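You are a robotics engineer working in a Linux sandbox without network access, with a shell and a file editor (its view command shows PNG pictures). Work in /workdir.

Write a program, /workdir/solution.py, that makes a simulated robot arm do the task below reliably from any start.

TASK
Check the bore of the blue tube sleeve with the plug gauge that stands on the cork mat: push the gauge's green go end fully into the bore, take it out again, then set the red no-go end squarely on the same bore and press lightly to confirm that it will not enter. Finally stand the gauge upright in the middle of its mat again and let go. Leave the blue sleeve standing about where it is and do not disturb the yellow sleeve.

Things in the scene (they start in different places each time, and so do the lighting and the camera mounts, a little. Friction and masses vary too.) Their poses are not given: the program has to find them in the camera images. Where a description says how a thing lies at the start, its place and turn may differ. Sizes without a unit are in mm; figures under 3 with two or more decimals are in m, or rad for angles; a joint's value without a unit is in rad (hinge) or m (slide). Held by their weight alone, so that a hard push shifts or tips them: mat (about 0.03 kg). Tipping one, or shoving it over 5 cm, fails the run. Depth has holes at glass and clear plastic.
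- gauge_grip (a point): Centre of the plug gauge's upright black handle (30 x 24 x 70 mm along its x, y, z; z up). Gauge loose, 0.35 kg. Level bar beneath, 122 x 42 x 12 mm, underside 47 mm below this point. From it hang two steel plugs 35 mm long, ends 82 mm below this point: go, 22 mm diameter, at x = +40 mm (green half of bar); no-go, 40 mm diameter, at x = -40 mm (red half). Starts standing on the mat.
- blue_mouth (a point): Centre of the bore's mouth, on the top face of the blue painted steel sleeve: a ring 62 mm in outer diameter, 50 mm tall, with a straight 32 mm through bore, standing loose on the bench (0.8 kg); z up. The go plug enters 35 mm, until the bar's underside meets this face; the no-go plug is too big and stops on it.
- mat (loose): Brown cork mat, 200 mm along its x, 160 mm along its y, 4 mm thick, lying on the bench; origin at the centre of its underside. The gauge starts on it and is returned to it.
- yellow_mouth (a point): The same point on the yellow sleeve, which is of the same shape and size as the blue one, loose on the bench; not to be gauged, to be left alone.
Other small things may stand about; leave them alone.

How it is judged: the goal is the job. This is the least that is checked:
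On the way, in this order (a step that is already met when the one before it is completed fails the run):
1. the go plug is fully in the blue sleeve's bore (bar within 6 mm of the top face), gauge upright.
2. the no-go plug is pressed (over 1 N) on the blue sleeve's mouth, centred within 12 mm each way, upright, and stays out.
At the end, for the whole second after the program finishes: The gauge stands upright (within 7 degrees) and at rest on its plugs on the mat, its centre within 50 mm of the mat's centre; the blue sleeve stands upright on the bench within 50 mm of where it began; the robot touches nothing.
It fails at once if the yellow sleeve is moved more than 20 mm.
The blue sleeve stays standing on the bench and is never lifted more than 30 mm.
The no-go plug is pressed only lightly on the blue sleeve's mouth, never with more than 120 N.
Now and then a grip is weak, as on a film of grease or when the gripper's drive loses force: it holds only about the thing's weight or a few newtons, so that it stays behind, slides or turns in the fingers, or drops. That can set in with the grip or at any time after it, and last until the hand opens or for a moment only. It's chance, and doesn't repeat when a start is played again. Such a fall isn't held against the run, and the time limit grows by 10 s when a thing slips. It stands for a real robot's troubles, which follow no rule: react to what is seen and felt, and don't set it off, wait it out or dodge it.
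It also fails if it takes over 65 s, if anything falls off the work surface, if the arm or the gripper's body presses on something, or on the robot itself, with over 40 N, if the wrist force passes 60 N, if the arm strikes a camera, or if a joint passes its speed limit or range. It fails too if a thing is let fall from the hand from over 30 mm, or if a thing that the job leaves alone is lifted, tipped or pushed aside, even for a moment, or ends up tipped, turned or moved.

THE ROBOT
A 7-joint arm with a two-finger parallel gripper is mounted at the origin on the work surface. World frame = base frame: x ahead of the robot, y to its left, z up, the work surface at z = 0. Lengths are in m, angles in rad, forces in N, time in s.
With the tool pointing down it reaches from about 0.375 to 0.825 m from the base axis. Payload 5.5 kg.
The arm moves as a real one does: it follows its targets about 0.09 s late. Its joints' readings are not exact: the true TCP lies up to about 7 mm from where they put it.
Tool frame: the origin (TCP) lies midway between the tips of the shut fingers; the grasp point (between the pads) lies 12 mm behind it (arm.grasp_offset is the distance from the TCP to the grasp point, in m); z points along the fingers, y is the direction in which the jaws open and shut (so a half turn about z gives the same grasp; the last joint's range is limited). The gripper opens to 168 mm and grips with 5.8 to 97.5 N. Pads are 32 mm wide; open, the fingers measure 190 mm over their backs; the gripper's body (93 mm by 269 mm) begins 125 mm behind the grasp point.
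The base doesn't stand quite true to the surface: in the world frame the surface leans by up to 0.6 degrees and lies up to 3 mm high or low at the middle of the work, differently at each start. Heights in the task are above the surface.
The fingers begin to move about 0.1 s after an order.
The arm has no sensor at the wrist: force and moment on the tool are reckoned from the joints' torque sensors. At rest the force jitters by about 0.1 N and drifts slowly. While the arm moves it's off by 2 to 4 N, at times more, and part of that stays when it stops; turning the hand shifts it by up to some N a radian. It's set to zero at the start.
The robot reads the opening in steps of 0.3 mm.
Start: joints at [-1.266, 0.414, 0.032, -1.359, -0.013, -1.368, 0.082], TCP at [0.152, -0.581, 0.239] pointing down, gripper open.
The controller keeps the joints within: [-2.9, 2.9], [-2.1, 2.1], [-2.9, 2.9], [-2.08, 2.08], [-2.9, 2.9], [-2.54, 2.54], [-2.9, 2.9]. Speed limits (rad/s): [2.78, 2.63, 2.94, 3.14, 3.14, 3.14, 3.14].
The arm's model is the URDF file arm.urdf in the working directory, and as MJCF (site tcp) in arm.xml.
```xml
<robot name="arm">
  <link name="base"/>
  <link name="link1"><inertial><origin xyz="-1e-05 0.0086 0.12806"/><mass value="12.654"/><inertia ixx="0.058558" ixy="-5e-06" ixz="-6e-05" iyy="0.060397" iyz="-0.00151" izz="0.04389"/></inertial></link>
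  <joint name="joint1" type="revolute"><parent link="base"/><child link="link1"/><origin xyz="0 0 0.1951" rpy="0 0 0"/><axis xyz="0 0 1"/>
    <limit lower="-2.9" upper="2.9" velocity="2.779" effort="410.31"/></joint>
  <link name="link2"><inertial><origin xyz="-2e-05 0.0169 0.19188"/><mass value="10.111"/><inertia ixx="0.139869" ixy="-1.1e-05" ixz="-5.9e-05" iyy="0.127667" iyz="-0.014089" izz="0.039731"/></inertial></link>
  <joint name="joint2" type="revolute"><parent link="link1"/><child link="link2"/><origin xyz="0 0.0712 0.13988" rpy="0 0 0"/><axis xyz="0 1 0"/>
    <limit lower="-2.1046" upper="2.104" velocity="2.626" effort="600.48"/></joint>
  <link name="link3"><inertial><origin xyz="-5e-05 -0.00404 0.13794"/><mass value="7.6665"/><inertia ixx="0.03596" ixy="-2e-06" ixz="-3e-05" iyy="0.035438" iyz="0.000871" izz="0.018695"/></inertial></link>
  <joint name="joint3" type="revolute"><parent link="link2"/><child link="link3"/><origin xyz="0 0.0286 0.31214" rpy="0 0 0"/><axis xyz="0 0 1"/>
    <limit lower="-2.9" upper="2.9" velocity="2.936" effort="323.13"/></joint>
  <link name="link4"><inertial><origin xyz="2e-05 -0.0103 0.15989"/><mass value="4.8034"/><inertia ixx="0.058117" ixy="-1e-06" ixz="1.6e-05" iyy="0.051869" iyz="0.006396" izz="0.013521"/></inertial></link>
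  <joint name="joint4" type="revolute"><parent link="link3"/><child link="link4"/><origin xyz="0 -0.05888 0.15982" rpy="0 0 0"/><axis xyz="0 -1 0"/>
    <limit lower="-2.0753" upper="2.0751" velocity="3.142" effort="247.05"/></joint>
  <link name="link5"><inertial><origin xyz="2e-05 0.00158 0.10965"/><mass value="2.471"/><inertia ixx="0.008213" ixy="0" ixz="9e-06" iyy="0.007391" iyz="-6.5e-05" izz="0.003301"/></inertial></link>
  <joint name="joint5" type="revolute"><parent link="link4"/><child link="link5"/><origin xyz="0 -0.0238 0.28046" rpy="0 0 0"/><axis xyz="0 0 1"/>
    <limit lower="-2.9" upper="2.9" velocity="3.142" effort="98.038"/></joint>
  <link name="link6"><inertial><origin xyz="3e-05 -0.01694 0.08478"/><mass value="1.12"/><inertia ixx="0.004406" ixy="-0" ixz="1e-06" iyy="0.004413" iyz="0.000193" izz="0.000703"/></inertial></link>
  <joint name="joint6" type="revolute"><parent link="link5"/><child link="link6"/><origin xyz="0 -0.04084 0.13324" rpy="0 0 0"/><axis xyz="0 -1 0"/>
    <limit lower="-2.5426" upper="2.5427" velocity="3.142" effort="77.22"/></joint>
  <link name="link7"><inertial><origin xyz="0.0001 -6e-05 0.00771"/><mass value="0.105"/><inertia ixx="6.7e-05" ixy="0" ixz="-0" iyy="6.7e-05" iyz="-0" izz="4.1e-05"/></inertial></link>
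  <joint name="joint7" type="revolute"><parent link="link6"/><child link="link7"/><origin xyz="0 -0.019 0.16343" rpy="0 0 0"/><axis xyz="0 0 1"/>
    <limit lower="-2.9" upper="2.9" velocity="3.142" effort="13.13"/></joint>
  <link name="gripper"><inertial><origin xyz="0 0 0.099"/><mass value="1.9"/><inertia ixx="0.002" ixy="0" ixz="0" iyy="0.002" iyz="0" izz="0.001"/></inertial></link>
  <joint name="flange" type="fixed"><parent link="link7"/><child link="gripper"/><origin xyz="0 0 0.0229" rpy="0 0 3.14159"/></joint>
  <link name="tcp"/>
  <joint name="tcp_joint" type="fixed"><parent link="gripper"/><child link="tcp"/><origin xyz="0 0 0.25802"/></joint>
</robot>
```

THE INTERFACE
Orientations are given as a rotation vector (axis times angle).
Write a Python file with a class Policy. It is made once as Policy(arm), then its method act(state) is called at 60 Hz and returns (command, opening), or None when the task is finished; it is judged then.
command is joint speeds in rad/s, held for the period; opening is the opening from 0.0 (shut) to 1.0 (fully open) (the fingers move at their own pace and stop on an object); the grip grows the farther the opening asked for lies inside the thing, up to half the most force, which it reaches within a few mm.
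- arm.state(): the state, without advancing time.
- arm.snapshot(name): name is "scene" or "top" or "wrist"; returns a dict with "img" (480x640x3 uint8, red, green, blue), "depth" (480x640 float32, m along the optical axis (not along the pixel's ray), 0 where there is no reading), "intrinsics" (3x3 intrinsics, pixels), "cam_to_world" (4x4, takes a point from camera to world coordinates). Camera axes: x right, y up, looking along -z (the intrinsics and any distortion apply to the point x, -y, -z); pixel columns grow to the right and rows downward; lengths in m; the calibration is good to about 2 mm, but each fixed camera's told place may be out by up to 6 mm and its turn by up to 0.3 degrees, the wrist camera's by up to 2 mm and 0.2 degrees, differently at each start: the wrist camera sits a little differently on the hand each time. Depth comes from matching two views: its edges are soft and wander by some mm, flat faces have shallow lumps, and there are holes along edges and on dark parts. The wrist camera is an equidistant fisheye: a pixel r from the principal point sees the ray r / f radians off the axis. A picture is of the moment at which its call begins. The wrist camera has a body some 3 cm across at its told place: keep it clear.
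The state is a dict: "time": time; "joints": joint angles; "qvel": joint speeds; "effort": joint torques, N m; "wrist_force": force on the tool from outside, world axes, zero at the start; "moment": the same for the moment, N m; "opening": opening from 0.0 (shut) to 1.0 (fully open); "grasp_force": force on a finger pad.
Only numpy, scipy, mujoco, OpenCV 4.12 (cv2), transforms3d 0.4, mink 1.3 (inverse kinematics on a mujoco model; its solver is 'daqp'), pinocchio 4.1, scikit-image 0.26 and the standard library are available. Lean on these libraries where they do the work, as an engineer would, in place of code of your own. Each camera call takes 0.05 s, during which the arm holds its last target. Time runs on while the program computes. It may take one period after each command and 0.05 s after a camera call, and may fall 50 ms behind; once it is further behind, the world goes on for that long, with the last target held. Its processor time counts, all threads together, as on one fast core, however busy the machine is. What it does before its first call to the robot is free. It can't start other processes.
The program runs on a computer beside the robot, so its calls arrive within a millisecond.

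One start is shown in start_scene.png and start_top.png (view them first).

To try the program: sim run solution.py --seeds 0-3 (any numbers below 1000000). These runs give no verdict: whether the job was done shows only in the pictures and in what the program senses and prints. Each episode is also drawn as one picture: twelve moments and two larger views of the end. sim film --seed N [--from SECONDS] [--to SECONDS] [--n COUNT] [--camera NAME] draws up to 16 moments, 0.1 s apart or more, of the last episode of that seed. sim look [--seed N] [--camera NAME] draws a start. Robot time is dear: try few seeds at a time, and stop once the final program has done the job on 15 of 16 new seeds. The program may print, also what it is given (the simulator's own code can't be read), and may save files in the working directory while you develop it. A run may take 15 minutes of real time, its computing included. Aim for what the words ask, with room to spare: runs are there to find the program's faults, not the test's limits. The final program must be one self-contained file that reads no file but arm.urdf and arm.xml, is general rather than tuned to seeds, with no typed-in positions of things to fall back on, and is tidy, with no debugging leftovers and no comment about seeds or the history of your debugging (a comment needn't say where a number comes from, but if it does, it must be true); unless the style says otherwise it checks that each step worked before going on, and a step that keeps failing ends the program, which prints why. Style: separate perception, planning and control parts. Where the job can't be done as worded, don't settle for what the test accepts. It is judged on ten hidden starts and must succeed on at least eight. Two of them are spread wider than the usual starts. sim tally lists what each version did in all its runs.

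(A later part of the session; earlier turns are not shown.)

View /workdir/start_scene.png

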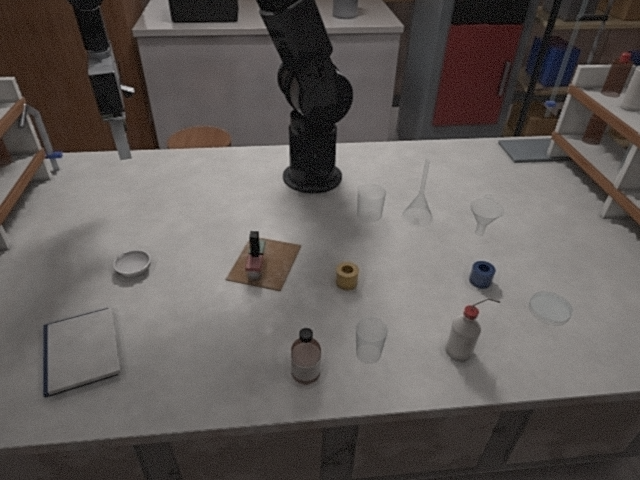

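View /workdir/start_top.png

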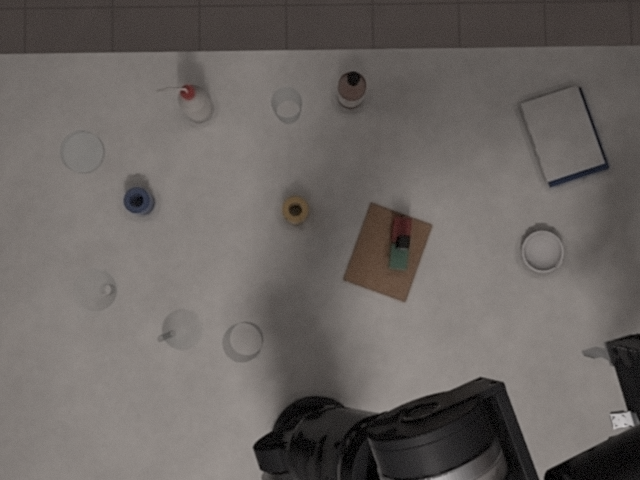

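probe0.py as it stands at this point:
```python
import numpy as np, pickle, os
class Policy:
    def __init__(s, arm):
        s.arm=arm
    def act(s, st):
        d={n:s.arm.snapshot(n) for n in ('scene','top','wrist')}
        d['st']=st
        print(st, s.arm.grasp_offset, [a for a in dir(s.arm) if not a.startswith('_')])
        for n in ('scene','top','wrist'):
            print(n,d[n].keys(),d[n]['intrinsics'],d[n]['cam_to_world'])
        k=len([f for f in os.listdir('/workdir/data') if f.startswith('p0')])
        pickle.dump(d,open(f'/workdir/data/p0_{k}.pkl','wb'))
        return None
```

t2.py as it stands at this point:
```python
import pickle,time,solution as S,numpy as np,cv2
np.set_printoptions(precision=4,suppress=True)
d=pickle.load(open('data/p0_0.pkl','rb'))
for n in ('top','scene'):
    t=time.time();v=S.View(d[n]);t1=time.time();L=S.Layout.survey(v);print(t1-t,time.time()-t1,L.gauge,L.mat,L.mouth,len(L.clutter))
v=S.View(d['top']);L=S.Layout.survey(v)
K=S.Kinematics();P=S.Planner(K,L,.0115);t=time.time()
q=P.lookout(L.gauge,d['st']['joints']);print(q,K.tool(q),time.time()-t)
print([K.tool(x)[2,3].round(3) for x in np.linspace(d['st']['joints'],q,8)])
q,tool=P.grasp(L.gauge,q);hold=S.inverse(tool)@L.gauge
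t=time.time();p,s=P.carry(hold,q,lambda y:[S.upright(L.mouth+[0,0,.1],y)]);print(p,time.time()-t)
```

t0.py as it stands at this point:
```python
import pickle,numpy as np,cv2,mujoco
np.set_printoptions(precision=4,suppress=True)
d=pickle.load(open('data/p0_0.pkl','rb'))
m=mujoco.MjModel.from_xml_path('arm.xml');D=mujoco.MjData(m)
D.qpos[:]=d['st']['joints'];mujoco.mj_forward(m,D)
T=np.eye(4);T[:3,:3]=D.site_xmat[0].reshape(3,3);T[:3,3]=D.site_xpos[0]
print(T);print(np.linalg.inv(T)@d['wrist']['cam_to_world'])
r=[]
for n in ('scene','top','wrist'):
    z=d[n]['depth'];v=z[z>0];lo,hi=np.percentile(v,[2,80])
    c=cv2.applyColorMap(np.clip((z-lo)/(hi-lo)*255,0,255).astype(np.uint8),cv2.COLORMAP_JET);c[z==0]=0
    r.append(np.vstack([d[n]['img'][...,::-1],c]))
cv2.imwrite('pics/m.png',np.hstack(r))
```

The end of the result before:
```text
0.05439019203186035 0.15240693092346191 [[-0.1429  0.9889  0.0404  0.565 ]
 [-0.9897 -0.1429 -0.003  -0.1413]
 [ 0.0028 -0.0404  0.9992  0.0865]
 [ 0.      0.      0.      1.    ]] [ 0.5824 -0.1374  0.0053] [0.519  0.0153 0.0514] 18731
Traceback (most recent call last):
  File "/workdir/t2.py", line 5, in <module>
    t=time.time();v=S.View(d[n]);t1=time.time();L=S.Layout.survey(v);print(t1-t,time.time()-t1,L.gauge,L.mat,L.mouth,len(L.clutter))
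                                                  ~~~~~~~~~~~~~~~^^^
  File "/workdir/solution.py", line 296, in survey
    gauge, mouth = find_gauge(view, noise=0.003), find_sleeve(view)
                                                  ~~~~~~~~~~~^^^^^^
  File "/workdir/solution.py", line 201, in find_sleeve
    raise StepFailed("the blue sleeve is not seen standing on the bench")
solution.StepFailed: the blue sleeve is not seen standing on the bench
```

```bash
cd /workdir; sed -i "s/for n in ('top','scene')/for n in ('top',)/" t2.py; echo "print(S.find_gauge(S.View(d['scene']),.003))" >> t2.py; OMP_NUM_THREADS=1 python3 t2.py
cat > logtail.py <<'E'

import pickle, os
_Base = Policy
class _Arm:
    def __init__(s, arm, log): s.a, s.log, s.grasp_offset = arm, log, arm.grasp_offset
    def state(s): return s.a.state()
    def snapshot(s, n):
        st = s.a.state(); r = s.a.snapshot(n); s.log['shots'].append((n, st, r)); return r
class Policy(_Base):
    def __init__(s, arm):
        s.log = dict(shots=[], st=[])
        super().__init__(_Arm(arm, s.log))
    def dump(s):
        k = len([f for f in os.listdir('/workdir/data') if f.startswith('r')])
        import hashlib
        k = hashlib.md5(s.log['shots'][0][2]['cam_to_world'].tobytes()).hexdigest()[:5]
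        pickle.dump(s.log, open(f'/workdir/data/r_{k}.pkl', 'wb')); print('log', k)
    def act(s, state):
        try: r = super().act(state)
        except Exception:
            s.dump(); raise
        c = s.task.control
        s.log['st'].append((state, c.target.copy(), c.opening))
        if r is None or (state['time'] > 62 and not s.log.get('d')):
            s.log['d'] = 1; s.dump()
        return r
E
cat solution.py logtail.py > dev.py
```

```text
0.034285783767700195 0.1560230255126953 [[-0.1429  0.9889  0.0404  0.565 ]
 [-0.9897 -0.1429 -0.003  -0.1413]
 [ 0.0028 -0.0404  0.9992  0.0865]
 [ 0.      0.      0.      1.    ]] [ 0.5824 -0.1374  0.0053] [0.519  0.0153 0.0514] 18731
[-0.1813  0.3851  0.0138 -1.4238 -0.0053 -1.3327 -0.0239] [[ 0.9897 -0.1429  0.      0.565 ]
 [-0.1429 -0.9897 -0.     -0.1413]
 [ 0.      0.     -1.      0.23  ]
 [ 0.      0.      0.      1.    ]] 0.007027387619018555
[np.float64(0.238), np.float64(0.237), np.float64(0.236), np.float64(0.235), np.float64(0.233), np.float64(0.232), np.float64(0.231), np.float64(0.23)]
[[-0.178   0.4625  0.0144 -1.4488 -0.0106 -1.2708 -0.0181]
 [-0.142   0.4842  0.0226 -1.4228 -0.0128 -1.2712  0.0257]
 [-0.1076  0.4997  0.026  -1.4066 -0.0134 -1.2678  0.0631]
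 [-0.0747  0.5082  0.0257 -1.4019 -0.0124 -1.26    0.0953]
 [-0.0433  0.5089  0.0224 -1.4098 -0.0102 -1.2472  0.1232]
 [-0.0131  0.5015  0.017  -1.4311 -0.007  -1.2293  0.1477]
 [ 0.0161  0.4856  0.0101 -1.4658 -0.0033 -1.2063  0.1697]
 [ 0.0447  0.4613  0.0021 -1.5138  0.0006 -1.1786  0.1899]
 [ 0.073   0.4285 -0.0063 -1.5742  0.0041 -1.1469  0.2089]
 [ 0.1013  0.3873 -0.0149 -1.6463  0.007  -1.1121  0.2278]
 [ 0.13    0.3373 -0.0232 -1.7292  0.0087 -1.0752  0.2474]] 0.029304027557373047
[[-0.0641  0.9979  0.0108  0.5676]
 [-0.9977 -0.0643  0.0219 -0.1476]
 [ 0.0226 -0.0093  0.9997  0.0786]
 [ 0.      0.      0.      1.    ]]
```

```bash
cd /workdir; time sim run dev.py --seeds 1; ls pics
```

```text
seed 1: ran (29.33 s, 1.4 s of it while the program computed)
  peaks (forces smoothed over 0.04 s; joint_speed as a share of its limit): {'wrist_N': 9.18, 'joint_speed': 0.46}
  printed:
    [ 14.4 s] plug 36.1 mm in, 0.7 mm off centre, tilt 0.1 degrees, 12.7 N
    [ 20.7 s] plug 1.0 mm in, 2.1 mm off centre, tilt 0.1 degrees, 10.0 N
    [ 27.8 s] gauge 1 mm from the mat's centre, tilt 0.3 degrees
    [ 27.8 s] done: the go plug enters, the no-go plug does not, the gauge is on its mat
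    log e1448
seed 1 drawn, picture: /workdir/pics/film_2_1.png
1 run
film_2_1.png
look_1.png
look_2.png
look_3.png
look_4.png
look_5.png
look_6.png
m.png

real	0m34.618s
user	0m0.033s
sys	0m0.007s
```

View /workdir/pics/film_2_1.png

```bash
cd /workdir; cat > show.py <<'E'
import pickle,sys,solution as S,numpy as np,cv2
from scipy.spatial.transform import Rotation as R
np.set_printoptions(precision=1,suppress=True,linewidth=150)
L=pickle.load(open(f'data/r_{sys.argv[1]}.pkl','rb'));K=S.Kinematics();ims=[]
def proj(shot,P,fish):
    c=S.to_local(shot['cam_to_world'],P)*[1,-1,-1];k=shot['intrinsics'];xy=c[:,:2]/c[:,2:]
    if fish: r=np.linalg.norm(xy,axis=1,keepdims=True);xy=xy*np.arctan(r)/r
    return xy*k[0,0]+k[:2,2]
def box(c,h):
    o=[]
    for a in range(3):
        for s in (-1,1):
            for t in (-1,1):
                p=np.zeros((12,3));p[:,a]=np.linspace(-1,1,12);p[:,(a+1)%3]=s;p[:,(a+2)%3]=t;o.append(p*h+c)
    return np.concatenate(o)
th=np.linspace(0,6.28,30);ring=np.c_[np.cos(th),np.sin(th),0*th]
sel=[int(a) for a in sys.argv[2:]]
for i,(n,st,sh) in enumerate(L['shots']):
    if n!='wrist' or (sel and i not in sel): continue
    v=S.View(sh,True);T=K.tool(st['joints']);v.hide_hand(T,st['opening']*.168)
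    im=cv2.resize(np.clip(sh['img'][...,::-1]*1.5,0,255).astype(np.uint8),None,fx=2,fy=2);msg=''
    def draw(P,c):
        for p in proj(sh,P,True): cv2.circle(im,tuple(((p+.25)*2).round().astype(int)),1,c,-1)
    try:
        g=S.find_gauge(v);h=S.inverse(T)@g
        e=R.from_matrix(np.array([[0,np.sign(h[1,0]),0],[np.sign(h[1,0]),0,0],[0,0,-1]]).T@h[:3,:3]).as_rotvec()
        msg+=f'hold {h[:3,3]*1e3} rot {np.degrees(e)} world {g[:3,3]*1e3} tilt {np.degrees(S.tilt_of(g)):.1f}'
        draw(S.to_world(g,np.r_[box(0,S.HANDLE_HALF),box((0,0,S.BAR_MIDDLE),S.BAR_HALF)]),(0,255,255))
    except S.StepFailed as e: msg+=str(e)
    try:
        m=S.find_sleeve(v);msg+=f' mouth {m*1e3} h {1e3*(m[2]-v.bench_z(m)):.1f}';draw(np.r_[m+ring*.031,m+ring*.016],(255,255,0))
    except S.StepFailed as e: pass
    print(i,round(st['time'],1),msg,'gf',round(st['grasp_force'],1),'gap',round(st['opening']*168,1))
    im=im[220:720,380:900].copy();cv2.putText(im,f"{i} {st['time']:.1f}",(5,20),0,.7,(0,0,255),2);ims.append(im)
while len(ims)%4: ims.append(ims[0]*0)
cv2.imwrite('pics/m.png',np.vstack([np.hstack(ims[i:i+4]) for i in range(0,len(ims),4)]))
E
cat > trace.py <<'E'
import pickle,sys,solution as S,numpy as np
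np.set_printoptions(precision=1,suppress=True,linewidth=150)
L=pickle.load(open(f'data/r_{sys.argv[1]}.pkl','rb'));K=S.Kinematics();a,b,k=float(sys.argv[2]),float(sys.argv[3]),int(sys.argv[4])
for st,q,o in L['st'][::k]:
    if a<=st['time']<=b:
        p=K.tool(st['joints'])[:3,3];print(f"{st['time']:.2f}",p*1e3,(K.tool(q)[:3,3]-p)*1e3,'F',st['wrist_force'],'M',st['moment']*10,f"gap {st['opening']*168:.1f} gf {st['grasp_force']:.1f}")
E
mv trace.py tr.py; python3 show.py e1448; python3 tr.py e1448 3.5 21 10
```

View /workdir/pics/m.png

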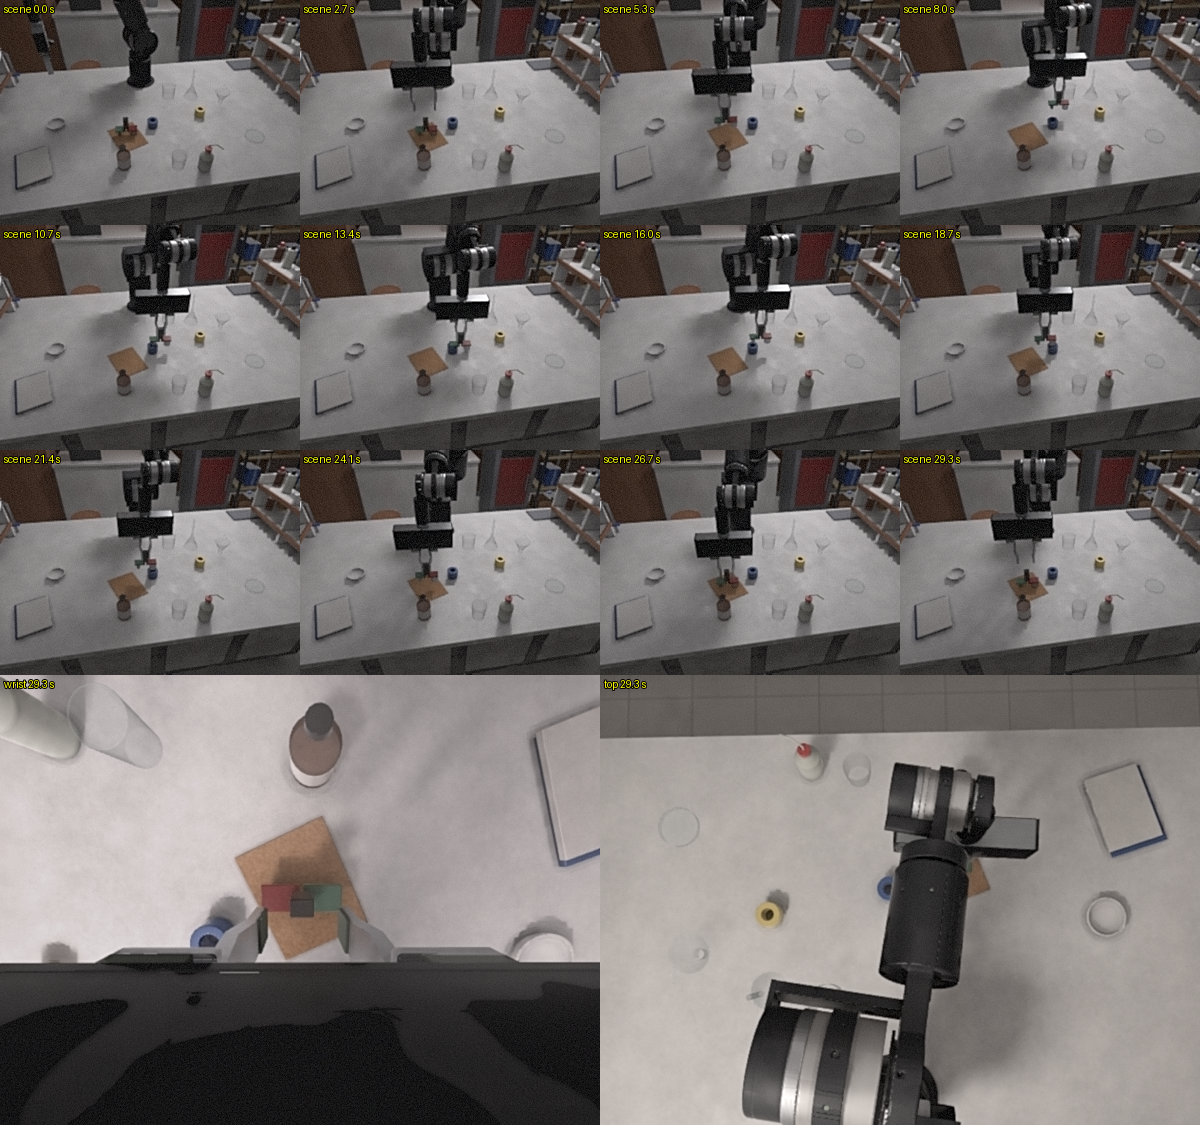

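```text
1 2.1 hold [  7.1   2.8 141. ] rot [-0.3  0.2 -3.5] world [ 573.6 -146.1   89.8] tilt 0.3 mouth [530.5   7.1  54.4] h 49.8 gf 0.0 gap 167.9
2 5.5 hold [-1.9 -0.9 -8.7] rot [-0.1 -0.2  0.5] world [ 573.4 -144.8  156. ] tilt 0.1 mouth [530.7   6.9  54. ] h 49.8 gf 48.7 gap 29.8
3 8.0 hold [-1.7 -1.  -8.7] rot [-0.  -0.1  0.2] world [449.6  58.3 155.7] tilt 0.3 mouth [527.8  12.2  54.2] h 49.9 gf 48.7 gap 29.8
4 9.2 hold [-1.7 -1.3 -8.7] rot [-0.2 -0.1  0.1] world [531.5  53.8 148.8] tilt 0.1 mouth [528.8  11.7  53.9] h 49.8 gf 48.7 gap 29.8
5 14.4 hold [-1.7 -0.5 -8.7] rot [ 0.  -0.2  0.4] world [531.1  52.4 100.2] tilt 0.1 gf 48.8 gap 29.8
6 15.8 hold [-1.7 -1.3 -8.7] rot [-0.1 -0.1 -0.1] world [530.8  53.2 156.4] tilt 0.0 mouth [530.8  11.1  53.9] h 49.8 gf 48.7 gap 29.8
7 17.2 hold [-1.7 -1.6 -8.7] rot [-0.2 -0.1  0. ] world [444.7 -20.6 156.7] tilt 0.2 mouth [528.2   9.6  54.5] h 49.9 gf 48.7 gap 29.8
8 18.5 hold [-1.6 -1.1 -8.8] rot [-0.3 -0.3 -0.1] world [526.7 -32.1 148.6] tilt 0.2 gf 48.7 gap 29.8
9 20.7 hold [-1.8 -0.8 -8.8] rot [-0.3  0.1 -0.6] world [526.3 -32.  135.4] tilt 0.1 gf 48.8 gap 29.8
10 21.5 hold [-1.8 -1.5 -8.8] rot [-0.3 -0.  -0.4] world [526.8 -30.7 156.7] tilt 0.2 gf 48.7 gap 29.8
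11 23.1 hold [-1.8 -0.8 -8.8] rot [-0.5  0.   0.3] world [ 590.  -141.3  160.6] tilt 0.3 mouth [531.2   7.   53.9] h 49.7 gf 48.7 gap 29.8
12 27.8 hold [-0.8 -0.5 89.6] rot [-0.5  0.   0.5] world [ 590.3 -141.4   89.5] tilt 0.3 mouth [531.5   7.3  54.1] h 49.6 gf 0.0 gap 69.9
3.50 [ 574.8 -148.8  115.1] [ -0.3   2.7 -18.8] F [ 3.3  6.8 -1.8] M [ 2.4 -0.   6.2] gap 69.9 gf 0.0
3.67 [ 574.  -148.4   89.2] [ 0.7  2.3 -7.9] F [ 2.1  6.2 -1.4] M [ 1.6 -0.6  5.6] gap 69.9 gf 0.0
3.83 [ 574.5 -147.3   80.4] [ 0.1  1.3 -0.6] F [ 1.6  7.7 -2.7] M [2.6 1.1 6.5] gap 69.9 gf 0.0
4.00 [ 575.1 -146.5   80.4] [-0.5  0.5 -0.6] F [ 1.6  7.5 -1.2] M [2.6 0.5 6.3] gap 69.9 gf 0.0
4.17 [ 575.2 -146.3   80.4] [-0.6  0.2 -0.6] F [ 1.4  7.5 -1.5] M [2.4 0.6 6.3] gap 53.0 gf 0.0
4.33 [ 575.2 -146.2   80.4] [-0.6  0.1 -0.6] F [ 1.7  7.  -1.8] M [0.8 0.2 6.4] gap 29.8 gf 48.7
4.50 [ 575.2 -146.2   80.4] [-0.6  0.1 -0.5] F [ 1.2  7.1 -2.2] M [1.6 0.6 6.2] gap 29.8 gf 48.7
4.67 [ 575.2 -146.2   80.4] [-0.6  0.1  5.6] F [ 1.2  7.1 -2.9] M [1.8 0.4 6.3] gap 29.8 gf 48.7
4.83 [ 571.6 -145.5   88.8] [ 3.1 -0.6 16.8] F [ 1.3  7.2 -5.9] M [1.7 0.4 6.2] gap 29.8 gf 48.7
5.00 [ 574.8 -146.   115.8] [-0.2 -0.  13.7] F [ 1.7  5.  -3.8] M [ 1.1 -0.6  4.4] gap 29.8 gf 48.7
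5.17 [ 576.  -145.6  139.2] [-1.4 -0.4  4.9] F [ 2.3  7.4 -1.6] M [ 1.4 -1.4  6.3] gap 29.8 gf 48.7
5.33 [ 576.  -144.9  147.3] [-1.4 -1.2 -1.1] F [ 2.4  7.7 -2.7] M [ 1.8 -1.3  6.6] gap 29.8 gf 48.7
5.50 [ 575.2 -145.8  147.3] [-0.6 -0.3 -1.1] F [ 2.1  6.7 -3.3] M [ 1.2 -1.   6. ] gap 29.8 gf 48.7
5.83 [ 575.1 -146.2  147.3] [-2.   0.4 -1.1] F [ 2.   6.7 -3. ] M [ 1.2 -1.3  6. ] gap 29.8 gf 48.7
5.99 [ 571.3 -145.5  146. ] [-6.9  1.1  0.2] F [ 1.2  6.4 -2.7] M [ 0.8 -2.   5.2] gap 29.8 gf 48.7
6.16 [ 557.  -144.3  145. ] [-11.7   4.    1.2] F [ 2.2  6.  -4.8] M [ 1.  -1.4  5.5] gap 29.8 gf 48.7
6.33 [ 534.  -139.4  146.3] [-15.8   7.5   0. ] F [ 1.7  6.5 -4.3] M [ 1.  -1.   5.8] gap 29.8 gf 48.7
6.49 [ 504.7 -128.7  146.5] [-16.5  11.4  -0.1] F [ 4.   4.6 -4.5] M [ 0.4 -0.9  5.4] gap 29.8 gf 48.7
6.66 [ 475.1 -110.9  146.9] [-13.3  15.9  -0.5] F [ 2.1  6.3 -3.6] M [ 0.8 -0.6  6. ] gap 29.8 gf 48.7
6.83 [450.8 -87.2 147.5] [-6.8 21.4 -1. ] F [ 1.2  6.1 -4.2] M [0.4 1.1 6.3] gap 29.8 gf 48.7
6.99 [437.6 -55.4 147.9] [-1.1 23.3 -1.3] F [ 3.   5.7 -3.3] M [ 0.7 -0.4  5.9] gap 29.8 gf 48.7
7.16 [434.3 -20.9 148.2] [ 3.  22.2 -1.5] F [ 0.6  5.9 -4.7] M [1.5 1.  4.8] gap 29.8 gf 48.7
7.33 [436.3  11.1 148. ] [ 6.3 18.1 -1.3] F [ 0.3  6.2 -3.6] M [1.9 0.9 4.9] gap 29.8 gf 48.7
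7.49 [442.6  36.  148.3] [ 5.2 12.  -1.6] F [ 0.6  7.3 -3.7] M [ 2.5 -0.   5.5] gap 29.8 gf 48.7
7.66 [449.8  51.8 147.7] [ 0.7  4.7 -1. ] F [ 2.9  6.3 -4.2] M [ 2.6 -0.8  5.1] gap 29.8 gf 48.7
7.83 [451.3  57.1 146.9] [-0.3  0.8 -0.1] F [ 3.1  6.3 -3.1] M [ 1.6 -1.4  5.3] gap 29.8 gf 48.7
8.12 [451.4  57.2 147.1] [-0.1  0.7 -0.4] F [ 3.2  5.4 -2.9] M [ 0.9 -1.6  5.3] gap 29.8 gf 48.7
8.29 [453.8  57.9 147.6] [ 8.7 -0.9 -1.9] F [ 0.4  4.9 -2.4] M [0.2 1.3 4.7] gap 29.8 gf 48.7
8.46 [474.   59.7 146.9] [17.5 -4.9 -3.9] F [-0.1  6.8 -3.6] M [2.1 1.6 5.3] gap 29.8 gf 48.7
8.62 [506.2  57.8 142.6] [14.6 -5.2 -2.3] F [ 1.9  7.1 -3.2] M [ 1.5 -1.9  5.8] gap 29.8 gf 48.7
8.79 [529.6  55.6 138.4] [ 2.4 -3.8  0.9] F [ 4.   7.3 -4.4] M [ 1.5 -3.8  6.3] gap 29.8 gf 48.7
8.96 [532.4  53.5 137.9] [-0.3 -1.7  1.4] F [ 0.9  6.6 -3.6] M [ 1.2 -0.6  5.5] gap 29.8 gf 48.7
9.12 [532.9  52.6 139.6] [-0.7 -0.9 -0.3] F [ 1.3  5.9 -3.7] M [ 1.2 -0.6  4.9] gap 29.8 gf 48.7
9.43 [533.1  52.  140.2] [-1.  -0.2 -1.8] F [ 1.7  6.2 -3.7] M [ 1.2 -0.7  5.2] gap 29.8 gf 48.7
9.60 [531.9  51.2 139.5] [ 0.3  0.6 -5.1] F [ 1.1  6.6 -3. ] M [1.1 0.4 5.8] gap 29.8 gf 48.7
9.77 [532.3  50.2 135.7] [-0.2  1.6 -3.6] F [ 1.4  6.5 -2.5] M [ 0.7 -1.6  5.6] gap 29.8 gf 48.7
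9.93 [532.4  50.1 132.5] [-0.2  1.7 -1.5] F [ 0.8  6.1 -3.5] M [ 0.9 -0.7  5. ] gap 29.8 gf 48.7
10.10 [532.5  51.  131.4] [-0.4  0.7 -1.1] F [ 1.   5.8 -3.6] M [ 1.  -0.7  4.9] gap 29.8 gf 48.7
10.27 [532.5  51.6 130.5] [-0.4  0.1 -1.1] F [ 1.6  5.5 -3.6] M [ 1.1 -0.6  4.7] gap 29.8 gf 48.7
10.43 [532.5  51.8 129.6] [-0.4  0.  -1. ] F [ 1.7  5.6 -3.2] M [ 0.9 -1.   4.8] gap 29.8 gf 48.7
10.60 [532.5  51.8 128.7] [-0.4 -0.  -1. ] F [ 2.1  6.  -3.4] M [ 1.2 -1.   5.2] gap 29.8 gf 48.7
10.77 [532.5  51.8 127.9] [-0.4 -0.  -1. ] F [ 2.2  5.6 -3.4] M [ 1.  -0.9  5.2] gap 29.8 gf 48.7
10.93 [532.5  51.8 127.1] [-0.4 -0.  -0.9] F [ 2.5  5.7 -3.6] M [ 1.1 -1.1  5.2] gap 29.8 gf 48.7
11.10 [532.5  51.8 126.2] [-0.4 -0.  -0.9] F [ 2.7  6.2 -3.7] M [ 1.2 -0.9  5.6] gap 29.8 gf 48.7
11.27 [532.5  51.8 125.4] [-0.4 -0.  -0.9] F [ 2.6  5.7 -3.9] M [ 1.3 -0.8  5.3] gap 29.8 gf 48.7
11.43 [532.5  51.8 124.6] [-0.4 -0.  -0.9] F [ 2.7  5.6 -3.8] M [ 1.1 -1.   5.1] gap 29.8 gf 48.7
11.60 [532.5  51.8 123.7] [-0.4 -0.  -1.1] F [ 3.   5.7 -3.7] M [ 1.1 -1.   5.3] gap 29.8 gf 48.7
11.77 [532.6  51.8 122.5] [-0.5 -0.  -1.9] F [ 2.9  5.6 -4.3] M [ 1.3 -0.5  5.2] gap 29.8 gf 48.7
11.93 [532.7  51.8 119.7] [-0.6 -0.  -3.6] F [ 2.7  4.8 -3.8] M [ 1.1 -0.6  4.6] gap 29.8 gf 48.7
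12.10 [532.6  51.8 113.9] [-0.5 -0.  -4.4] F [ 2.6  4.7 -3.5] M [ 0.9 -1.1  4.4] gap 29.8 gf 48.7
12.27 [532.3  51.8 106.8] [-0.2  0.  -4. ] F [ 2.2  5.6 -3.7] M [ 1. -1.  5.] gap 29.8 gf 48.7
12.43 [532.3  51.8 100.7] [-0.1  0.  -2.2] F [ 1.5  5.  -2.9] M [ 0.5 -1.6  4.5] gap 29.8 gf 48.7
12.60 [532.4  51.8  97.8] [-0.3 -0.  -1.1] F [ 1.6  6.  -2.3] M [ 0.7 -1.9  5.3] gap 29.8 gf 48.7
12.77 [532.7  51.8  97. ] [-0.6 -0.  -1. ] F [ 1.1  6.3 -1.9] M [ 0.9 -1.9  5.3] gap 29.8 gf 48.7
12.93 [532.7  51.8  96.3] [-0.6 -0.  -1.1] F [ 1.4  6.5 -2.3] M [ 0.9 -1.7  5.4] gap 29.8 gf 48.7
13.10 [532.6  51.8  95.4] [-0.5 -0.  -0.9] F [ 1.5  6.1 -2.2] M [ 0.7 -1.8  5.2] gap 29.8 gf 48.7
13.27 [532.6  51.8  94.7] [-0.4 -0.  -0.9] F [ 1.5  6.2 -2.2] M [ 0.8 -1.9  5.4] gap 29.8 gf 48.7
13.43 [532.6  51.8  94. ] [-0.4 -0.  -0.9] F [ 1.8  6.2 -1.9] M [ 0.6 -2.1  5.2] gap 29.8 gf 48.7
13.60 [532.6  51.8  93.3] [-0.4 -0.  -0.9] F [ 2.   6.2 -2. ] M [ 0.6 -2.1  5.4] gap 29.8 gf 48.7
13.77 [532.6  51.8  92.5] [-0.4 -0.  -0.9] F [ 2.1  6.5 -2.6] M [ 1.  -1.6  5.7] gap 29.8 gf 48.7
13.93 [532.6  51.8  91.8] [-0.4 -0.  -0.9] F [ 1.9  6.7 -3. ] M [ 1.3 -1.2  5.6] gap 29.8 gf 48.7
14.10 [532.7  51.8  91.4] [-0.6 -0.1 -0.6] F [0.9 7.8 9.6] M [2.  1.9 5.8] gap 29.8 gf 48.8
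14.27 [532.7  51.8  91.4] [-0.6 -0.1 -0.3] F [1.2 7.7 9.4] M [2.3 1.8 5.9] gap 29.8 gf 48.8
14.43 [532.7  51.8  91.4] [-0.6 -0.1 -0.2] F [1.1 7.8 9.3] M [2.2 1.7 5.9] gap 29.8 gf 48.8
14.77 [532.7  51.8  91.4] [-0.6 -0.1  1.9] F [1.2 7.8 9.5] M [2.4 1.8 6. ] gap 29.8 gf 48.8
14.93 [530.8  51.6  92.3] [ 1.3  0.2 10.2] F [ 0.8  7.  -4.6] M [ 1.1 -0.7  5.8] gap 29.8 gf 48.7
15.10 [530.8  51.4 105.6] [ 1.3  0.4 12. ] F [ 1.4  4.2 -3.8] M [ 0.6 -1.3  3.9] gap 29.8 gf 48.7
15.27 [532.9  51.9 124.9] [-0.8 -0.1  8.4] F [ 1.9  6.7 -5.3] M [2.1 0.5 5.7] gap 29.8 gf 48.7
15.43 [533.2  51.9 139.7] [-1.  -0.1  4.2] F [ 2.8  5.9 -3.6] M [ 1.2 -0.4  5.4] gap 29.8 gf 48.7
15.60 [532.9  51.8 146.9] [-0.8 -0.1  0.3] F [ 2.   5.2 -4.5] M [1.6 0.3 4.8] gap 29.8 gf 48.7
15.77 [532.4  51.8 147.7] [-0.3 -0.  -0.5] F [ 1.6  5.6 -5.2] M [1.5 0.7 4.8] gap 29.8 gf 48.7
16.08 [532.4  51.9 147.9] [-5.9  0.7 -0.6] F [ 1.8  5.1 -5.7] M [1.  0.4 4.8] gap 29.8 gf 48.7
16.25 [519.1  53.  147.3] [-17.6   0.3   0. ] F [ 3.5  6.3 -4.4] M [ 1.7 -3.5  5.2] gap 29.8 gf 48.7
16.42 [487.2  51.4 147.5] [-17.4  -9.1  -0.1] F [ 2.3  6.7 -3.3] M [ 2.9 -1.1  4.9] gap 29.8 gf 48.7
16.58 [458.5  36.3 149.3] [ -7.5 -22.   -1.8] F [ 0.6  8.2 -3.5] M [4.1 1.5 5.6] gap 29.8 gf 48.7
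16.75 [447.1   5.4 150.2] [ -0.3 -19.   -2.8] F [ 0.6  5.7 -3.7] M [0.3 0.8 5.5] gap 29.8 gf 48.7
16.92 [446.1 -18.4 150.2] [ 0.6 -4.3 -2.7] F [ 1.7  4.1 -4.3] M [-1.5  0.1  5.5] gap 29.8 gf 48.7
17.08 [446.3 -22.3 149. ] [ 0.4 -0.4 -1.5] F [ 1.5  5.8 -3.9] M [ 1.  -0.5  5.1] gap 29.8 gf 48.7
17.38 [446.3 -22.3 147.7] [ 0.4 -0.4 -0.2] F [ 1.5  6.6 -3.9] M [ 1.2 -0.6  5.5] gap 29.8 gf 48.7
17.55 [447.4 -23.  147.5] [ 8.6 -0.8 -0.9] F [-0.8  6.6 -4. ] M [1.3 2.3 5.6] gap 29.8 gf 48.7
17.72 [467.4 -24.3 147. ] [16.4 -2.8 -3.3] F [ 0.1  7.9 -4.1] M [2.5 2.2 6.2] gap 29.8 gf 48.7
17.88 [500.2 -28.  142.8] [13.5 -2.8 -2.2] F [ 2.8  6.5 -3.9] M [ 1.3 -1.   5.7] gap 29.8 gf 48.7
18.05 [524.8 -31.8 138.2] [ 2.1 -0.6  1. ] F [ 3.7  5.9 -4.9] M [ 0.9 -3.1  5.2] gap 29.8 gf 48.7
18.22 [528.2 -32.8 137.5] [-0.8  0.4  1.7] F [ 1.1  4.9 -4.2] M [0.7 0.6 4.4] gap 29.8 gf 48.7
18.38 [528.1 -33.1 139. ] [-0.8  0.7  0.2] F [ 1.6  5.2 -3.3] M [ 0.9 -0.8  4.5] gap 29.8 gf 48.7
18.69 [528.2 -33.2 140. ] [-0.8  0.8 -1.2] F [ 1.5  5.  -3.7] M [ 0.9 -0.4  4.4] gap 29.8 gf 48.7
18.86 [528.  -33.  139.8] [-0.6  0.6 -4.8] F [ 2.2  4.5 -3.4] M [ 0.6 -1.3  4.2] gap 29.8 gf 48.7
19.02 [527.8 -32.1 136.5] [-0.5 -0.3 -4.2] F [ 1.6  4.2 -3.7] M [ 0.7 -0.4  3.8] gap 29.8 gf 48.7
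19.19 [527.7 -31.6 132.8] [-0.4 -0.8 -1.7] F [ 1.8  4.5 -3.5] M [ 0.5 -1.   4. ] gap 29.8 gf 48.7
19.36 [528.  -31.4 131.3] [-0.6 -1.  -1.1] F [ 2.6  4.6 -3.6] M [ 0.8 -0.9  4.3] gap 29.8 gf 48.7
19.52 [527.9 -32.1 130.5] [-0.6 -0.3 -1.1] F [ 2.4  3.9 -4. ] M [ 0.6 -0.7  3.9] gap 29.8 gf 48.7
19.69 [527.8 -32.6 129.6] [-0.5  0.2 -1. ] F [ 1.9  4.2 -3.5] M [ 0.6 -0.6  4. ] gap 29.8 gf 48.7
19.86 [527.8 -32.7 128.8] [-0.5  0.3 -1. ] F [ 2.   4.  -4.1] M [ 0.9 -0.3  3.6] gap 29.8 gf 48.7
20.02 [527.8 -32.8 127.9] [-0.4  0.4 -1. ] F [ 1.9  4.1 -4. ] M [ 0.6 -0.5  3.7] gap 29.8 gf 48.7
20.19 [527.8 -32.7 127.1] [-0.4  0.3 -1. ] F [ 1.7  4.2 -4. ] M [ 0.9 -0.4  3.8] gap 29.8 gf 48.7
20.36 [528.1 -32.8 126.7] [-0.7  0.4 -1. ] F [0.9 2.9 4.2] M [-0.8  2.3  4.2] gap 29.8 gf 48.8
20.52 [528.1 -32.9 126.7] [-0.7  0.5 -0.9] F [0.9 2.6 6.5] M [-1.6  3.1  4.2] gap 29.8 gf 48.8
20.69 [528.1 -32.9 126.7] [-0.7  0.5 -0.9] F [0.9 2.4 6.4] M [-1.6  3.2  4. ] gap 29.8 gf 48.8
```

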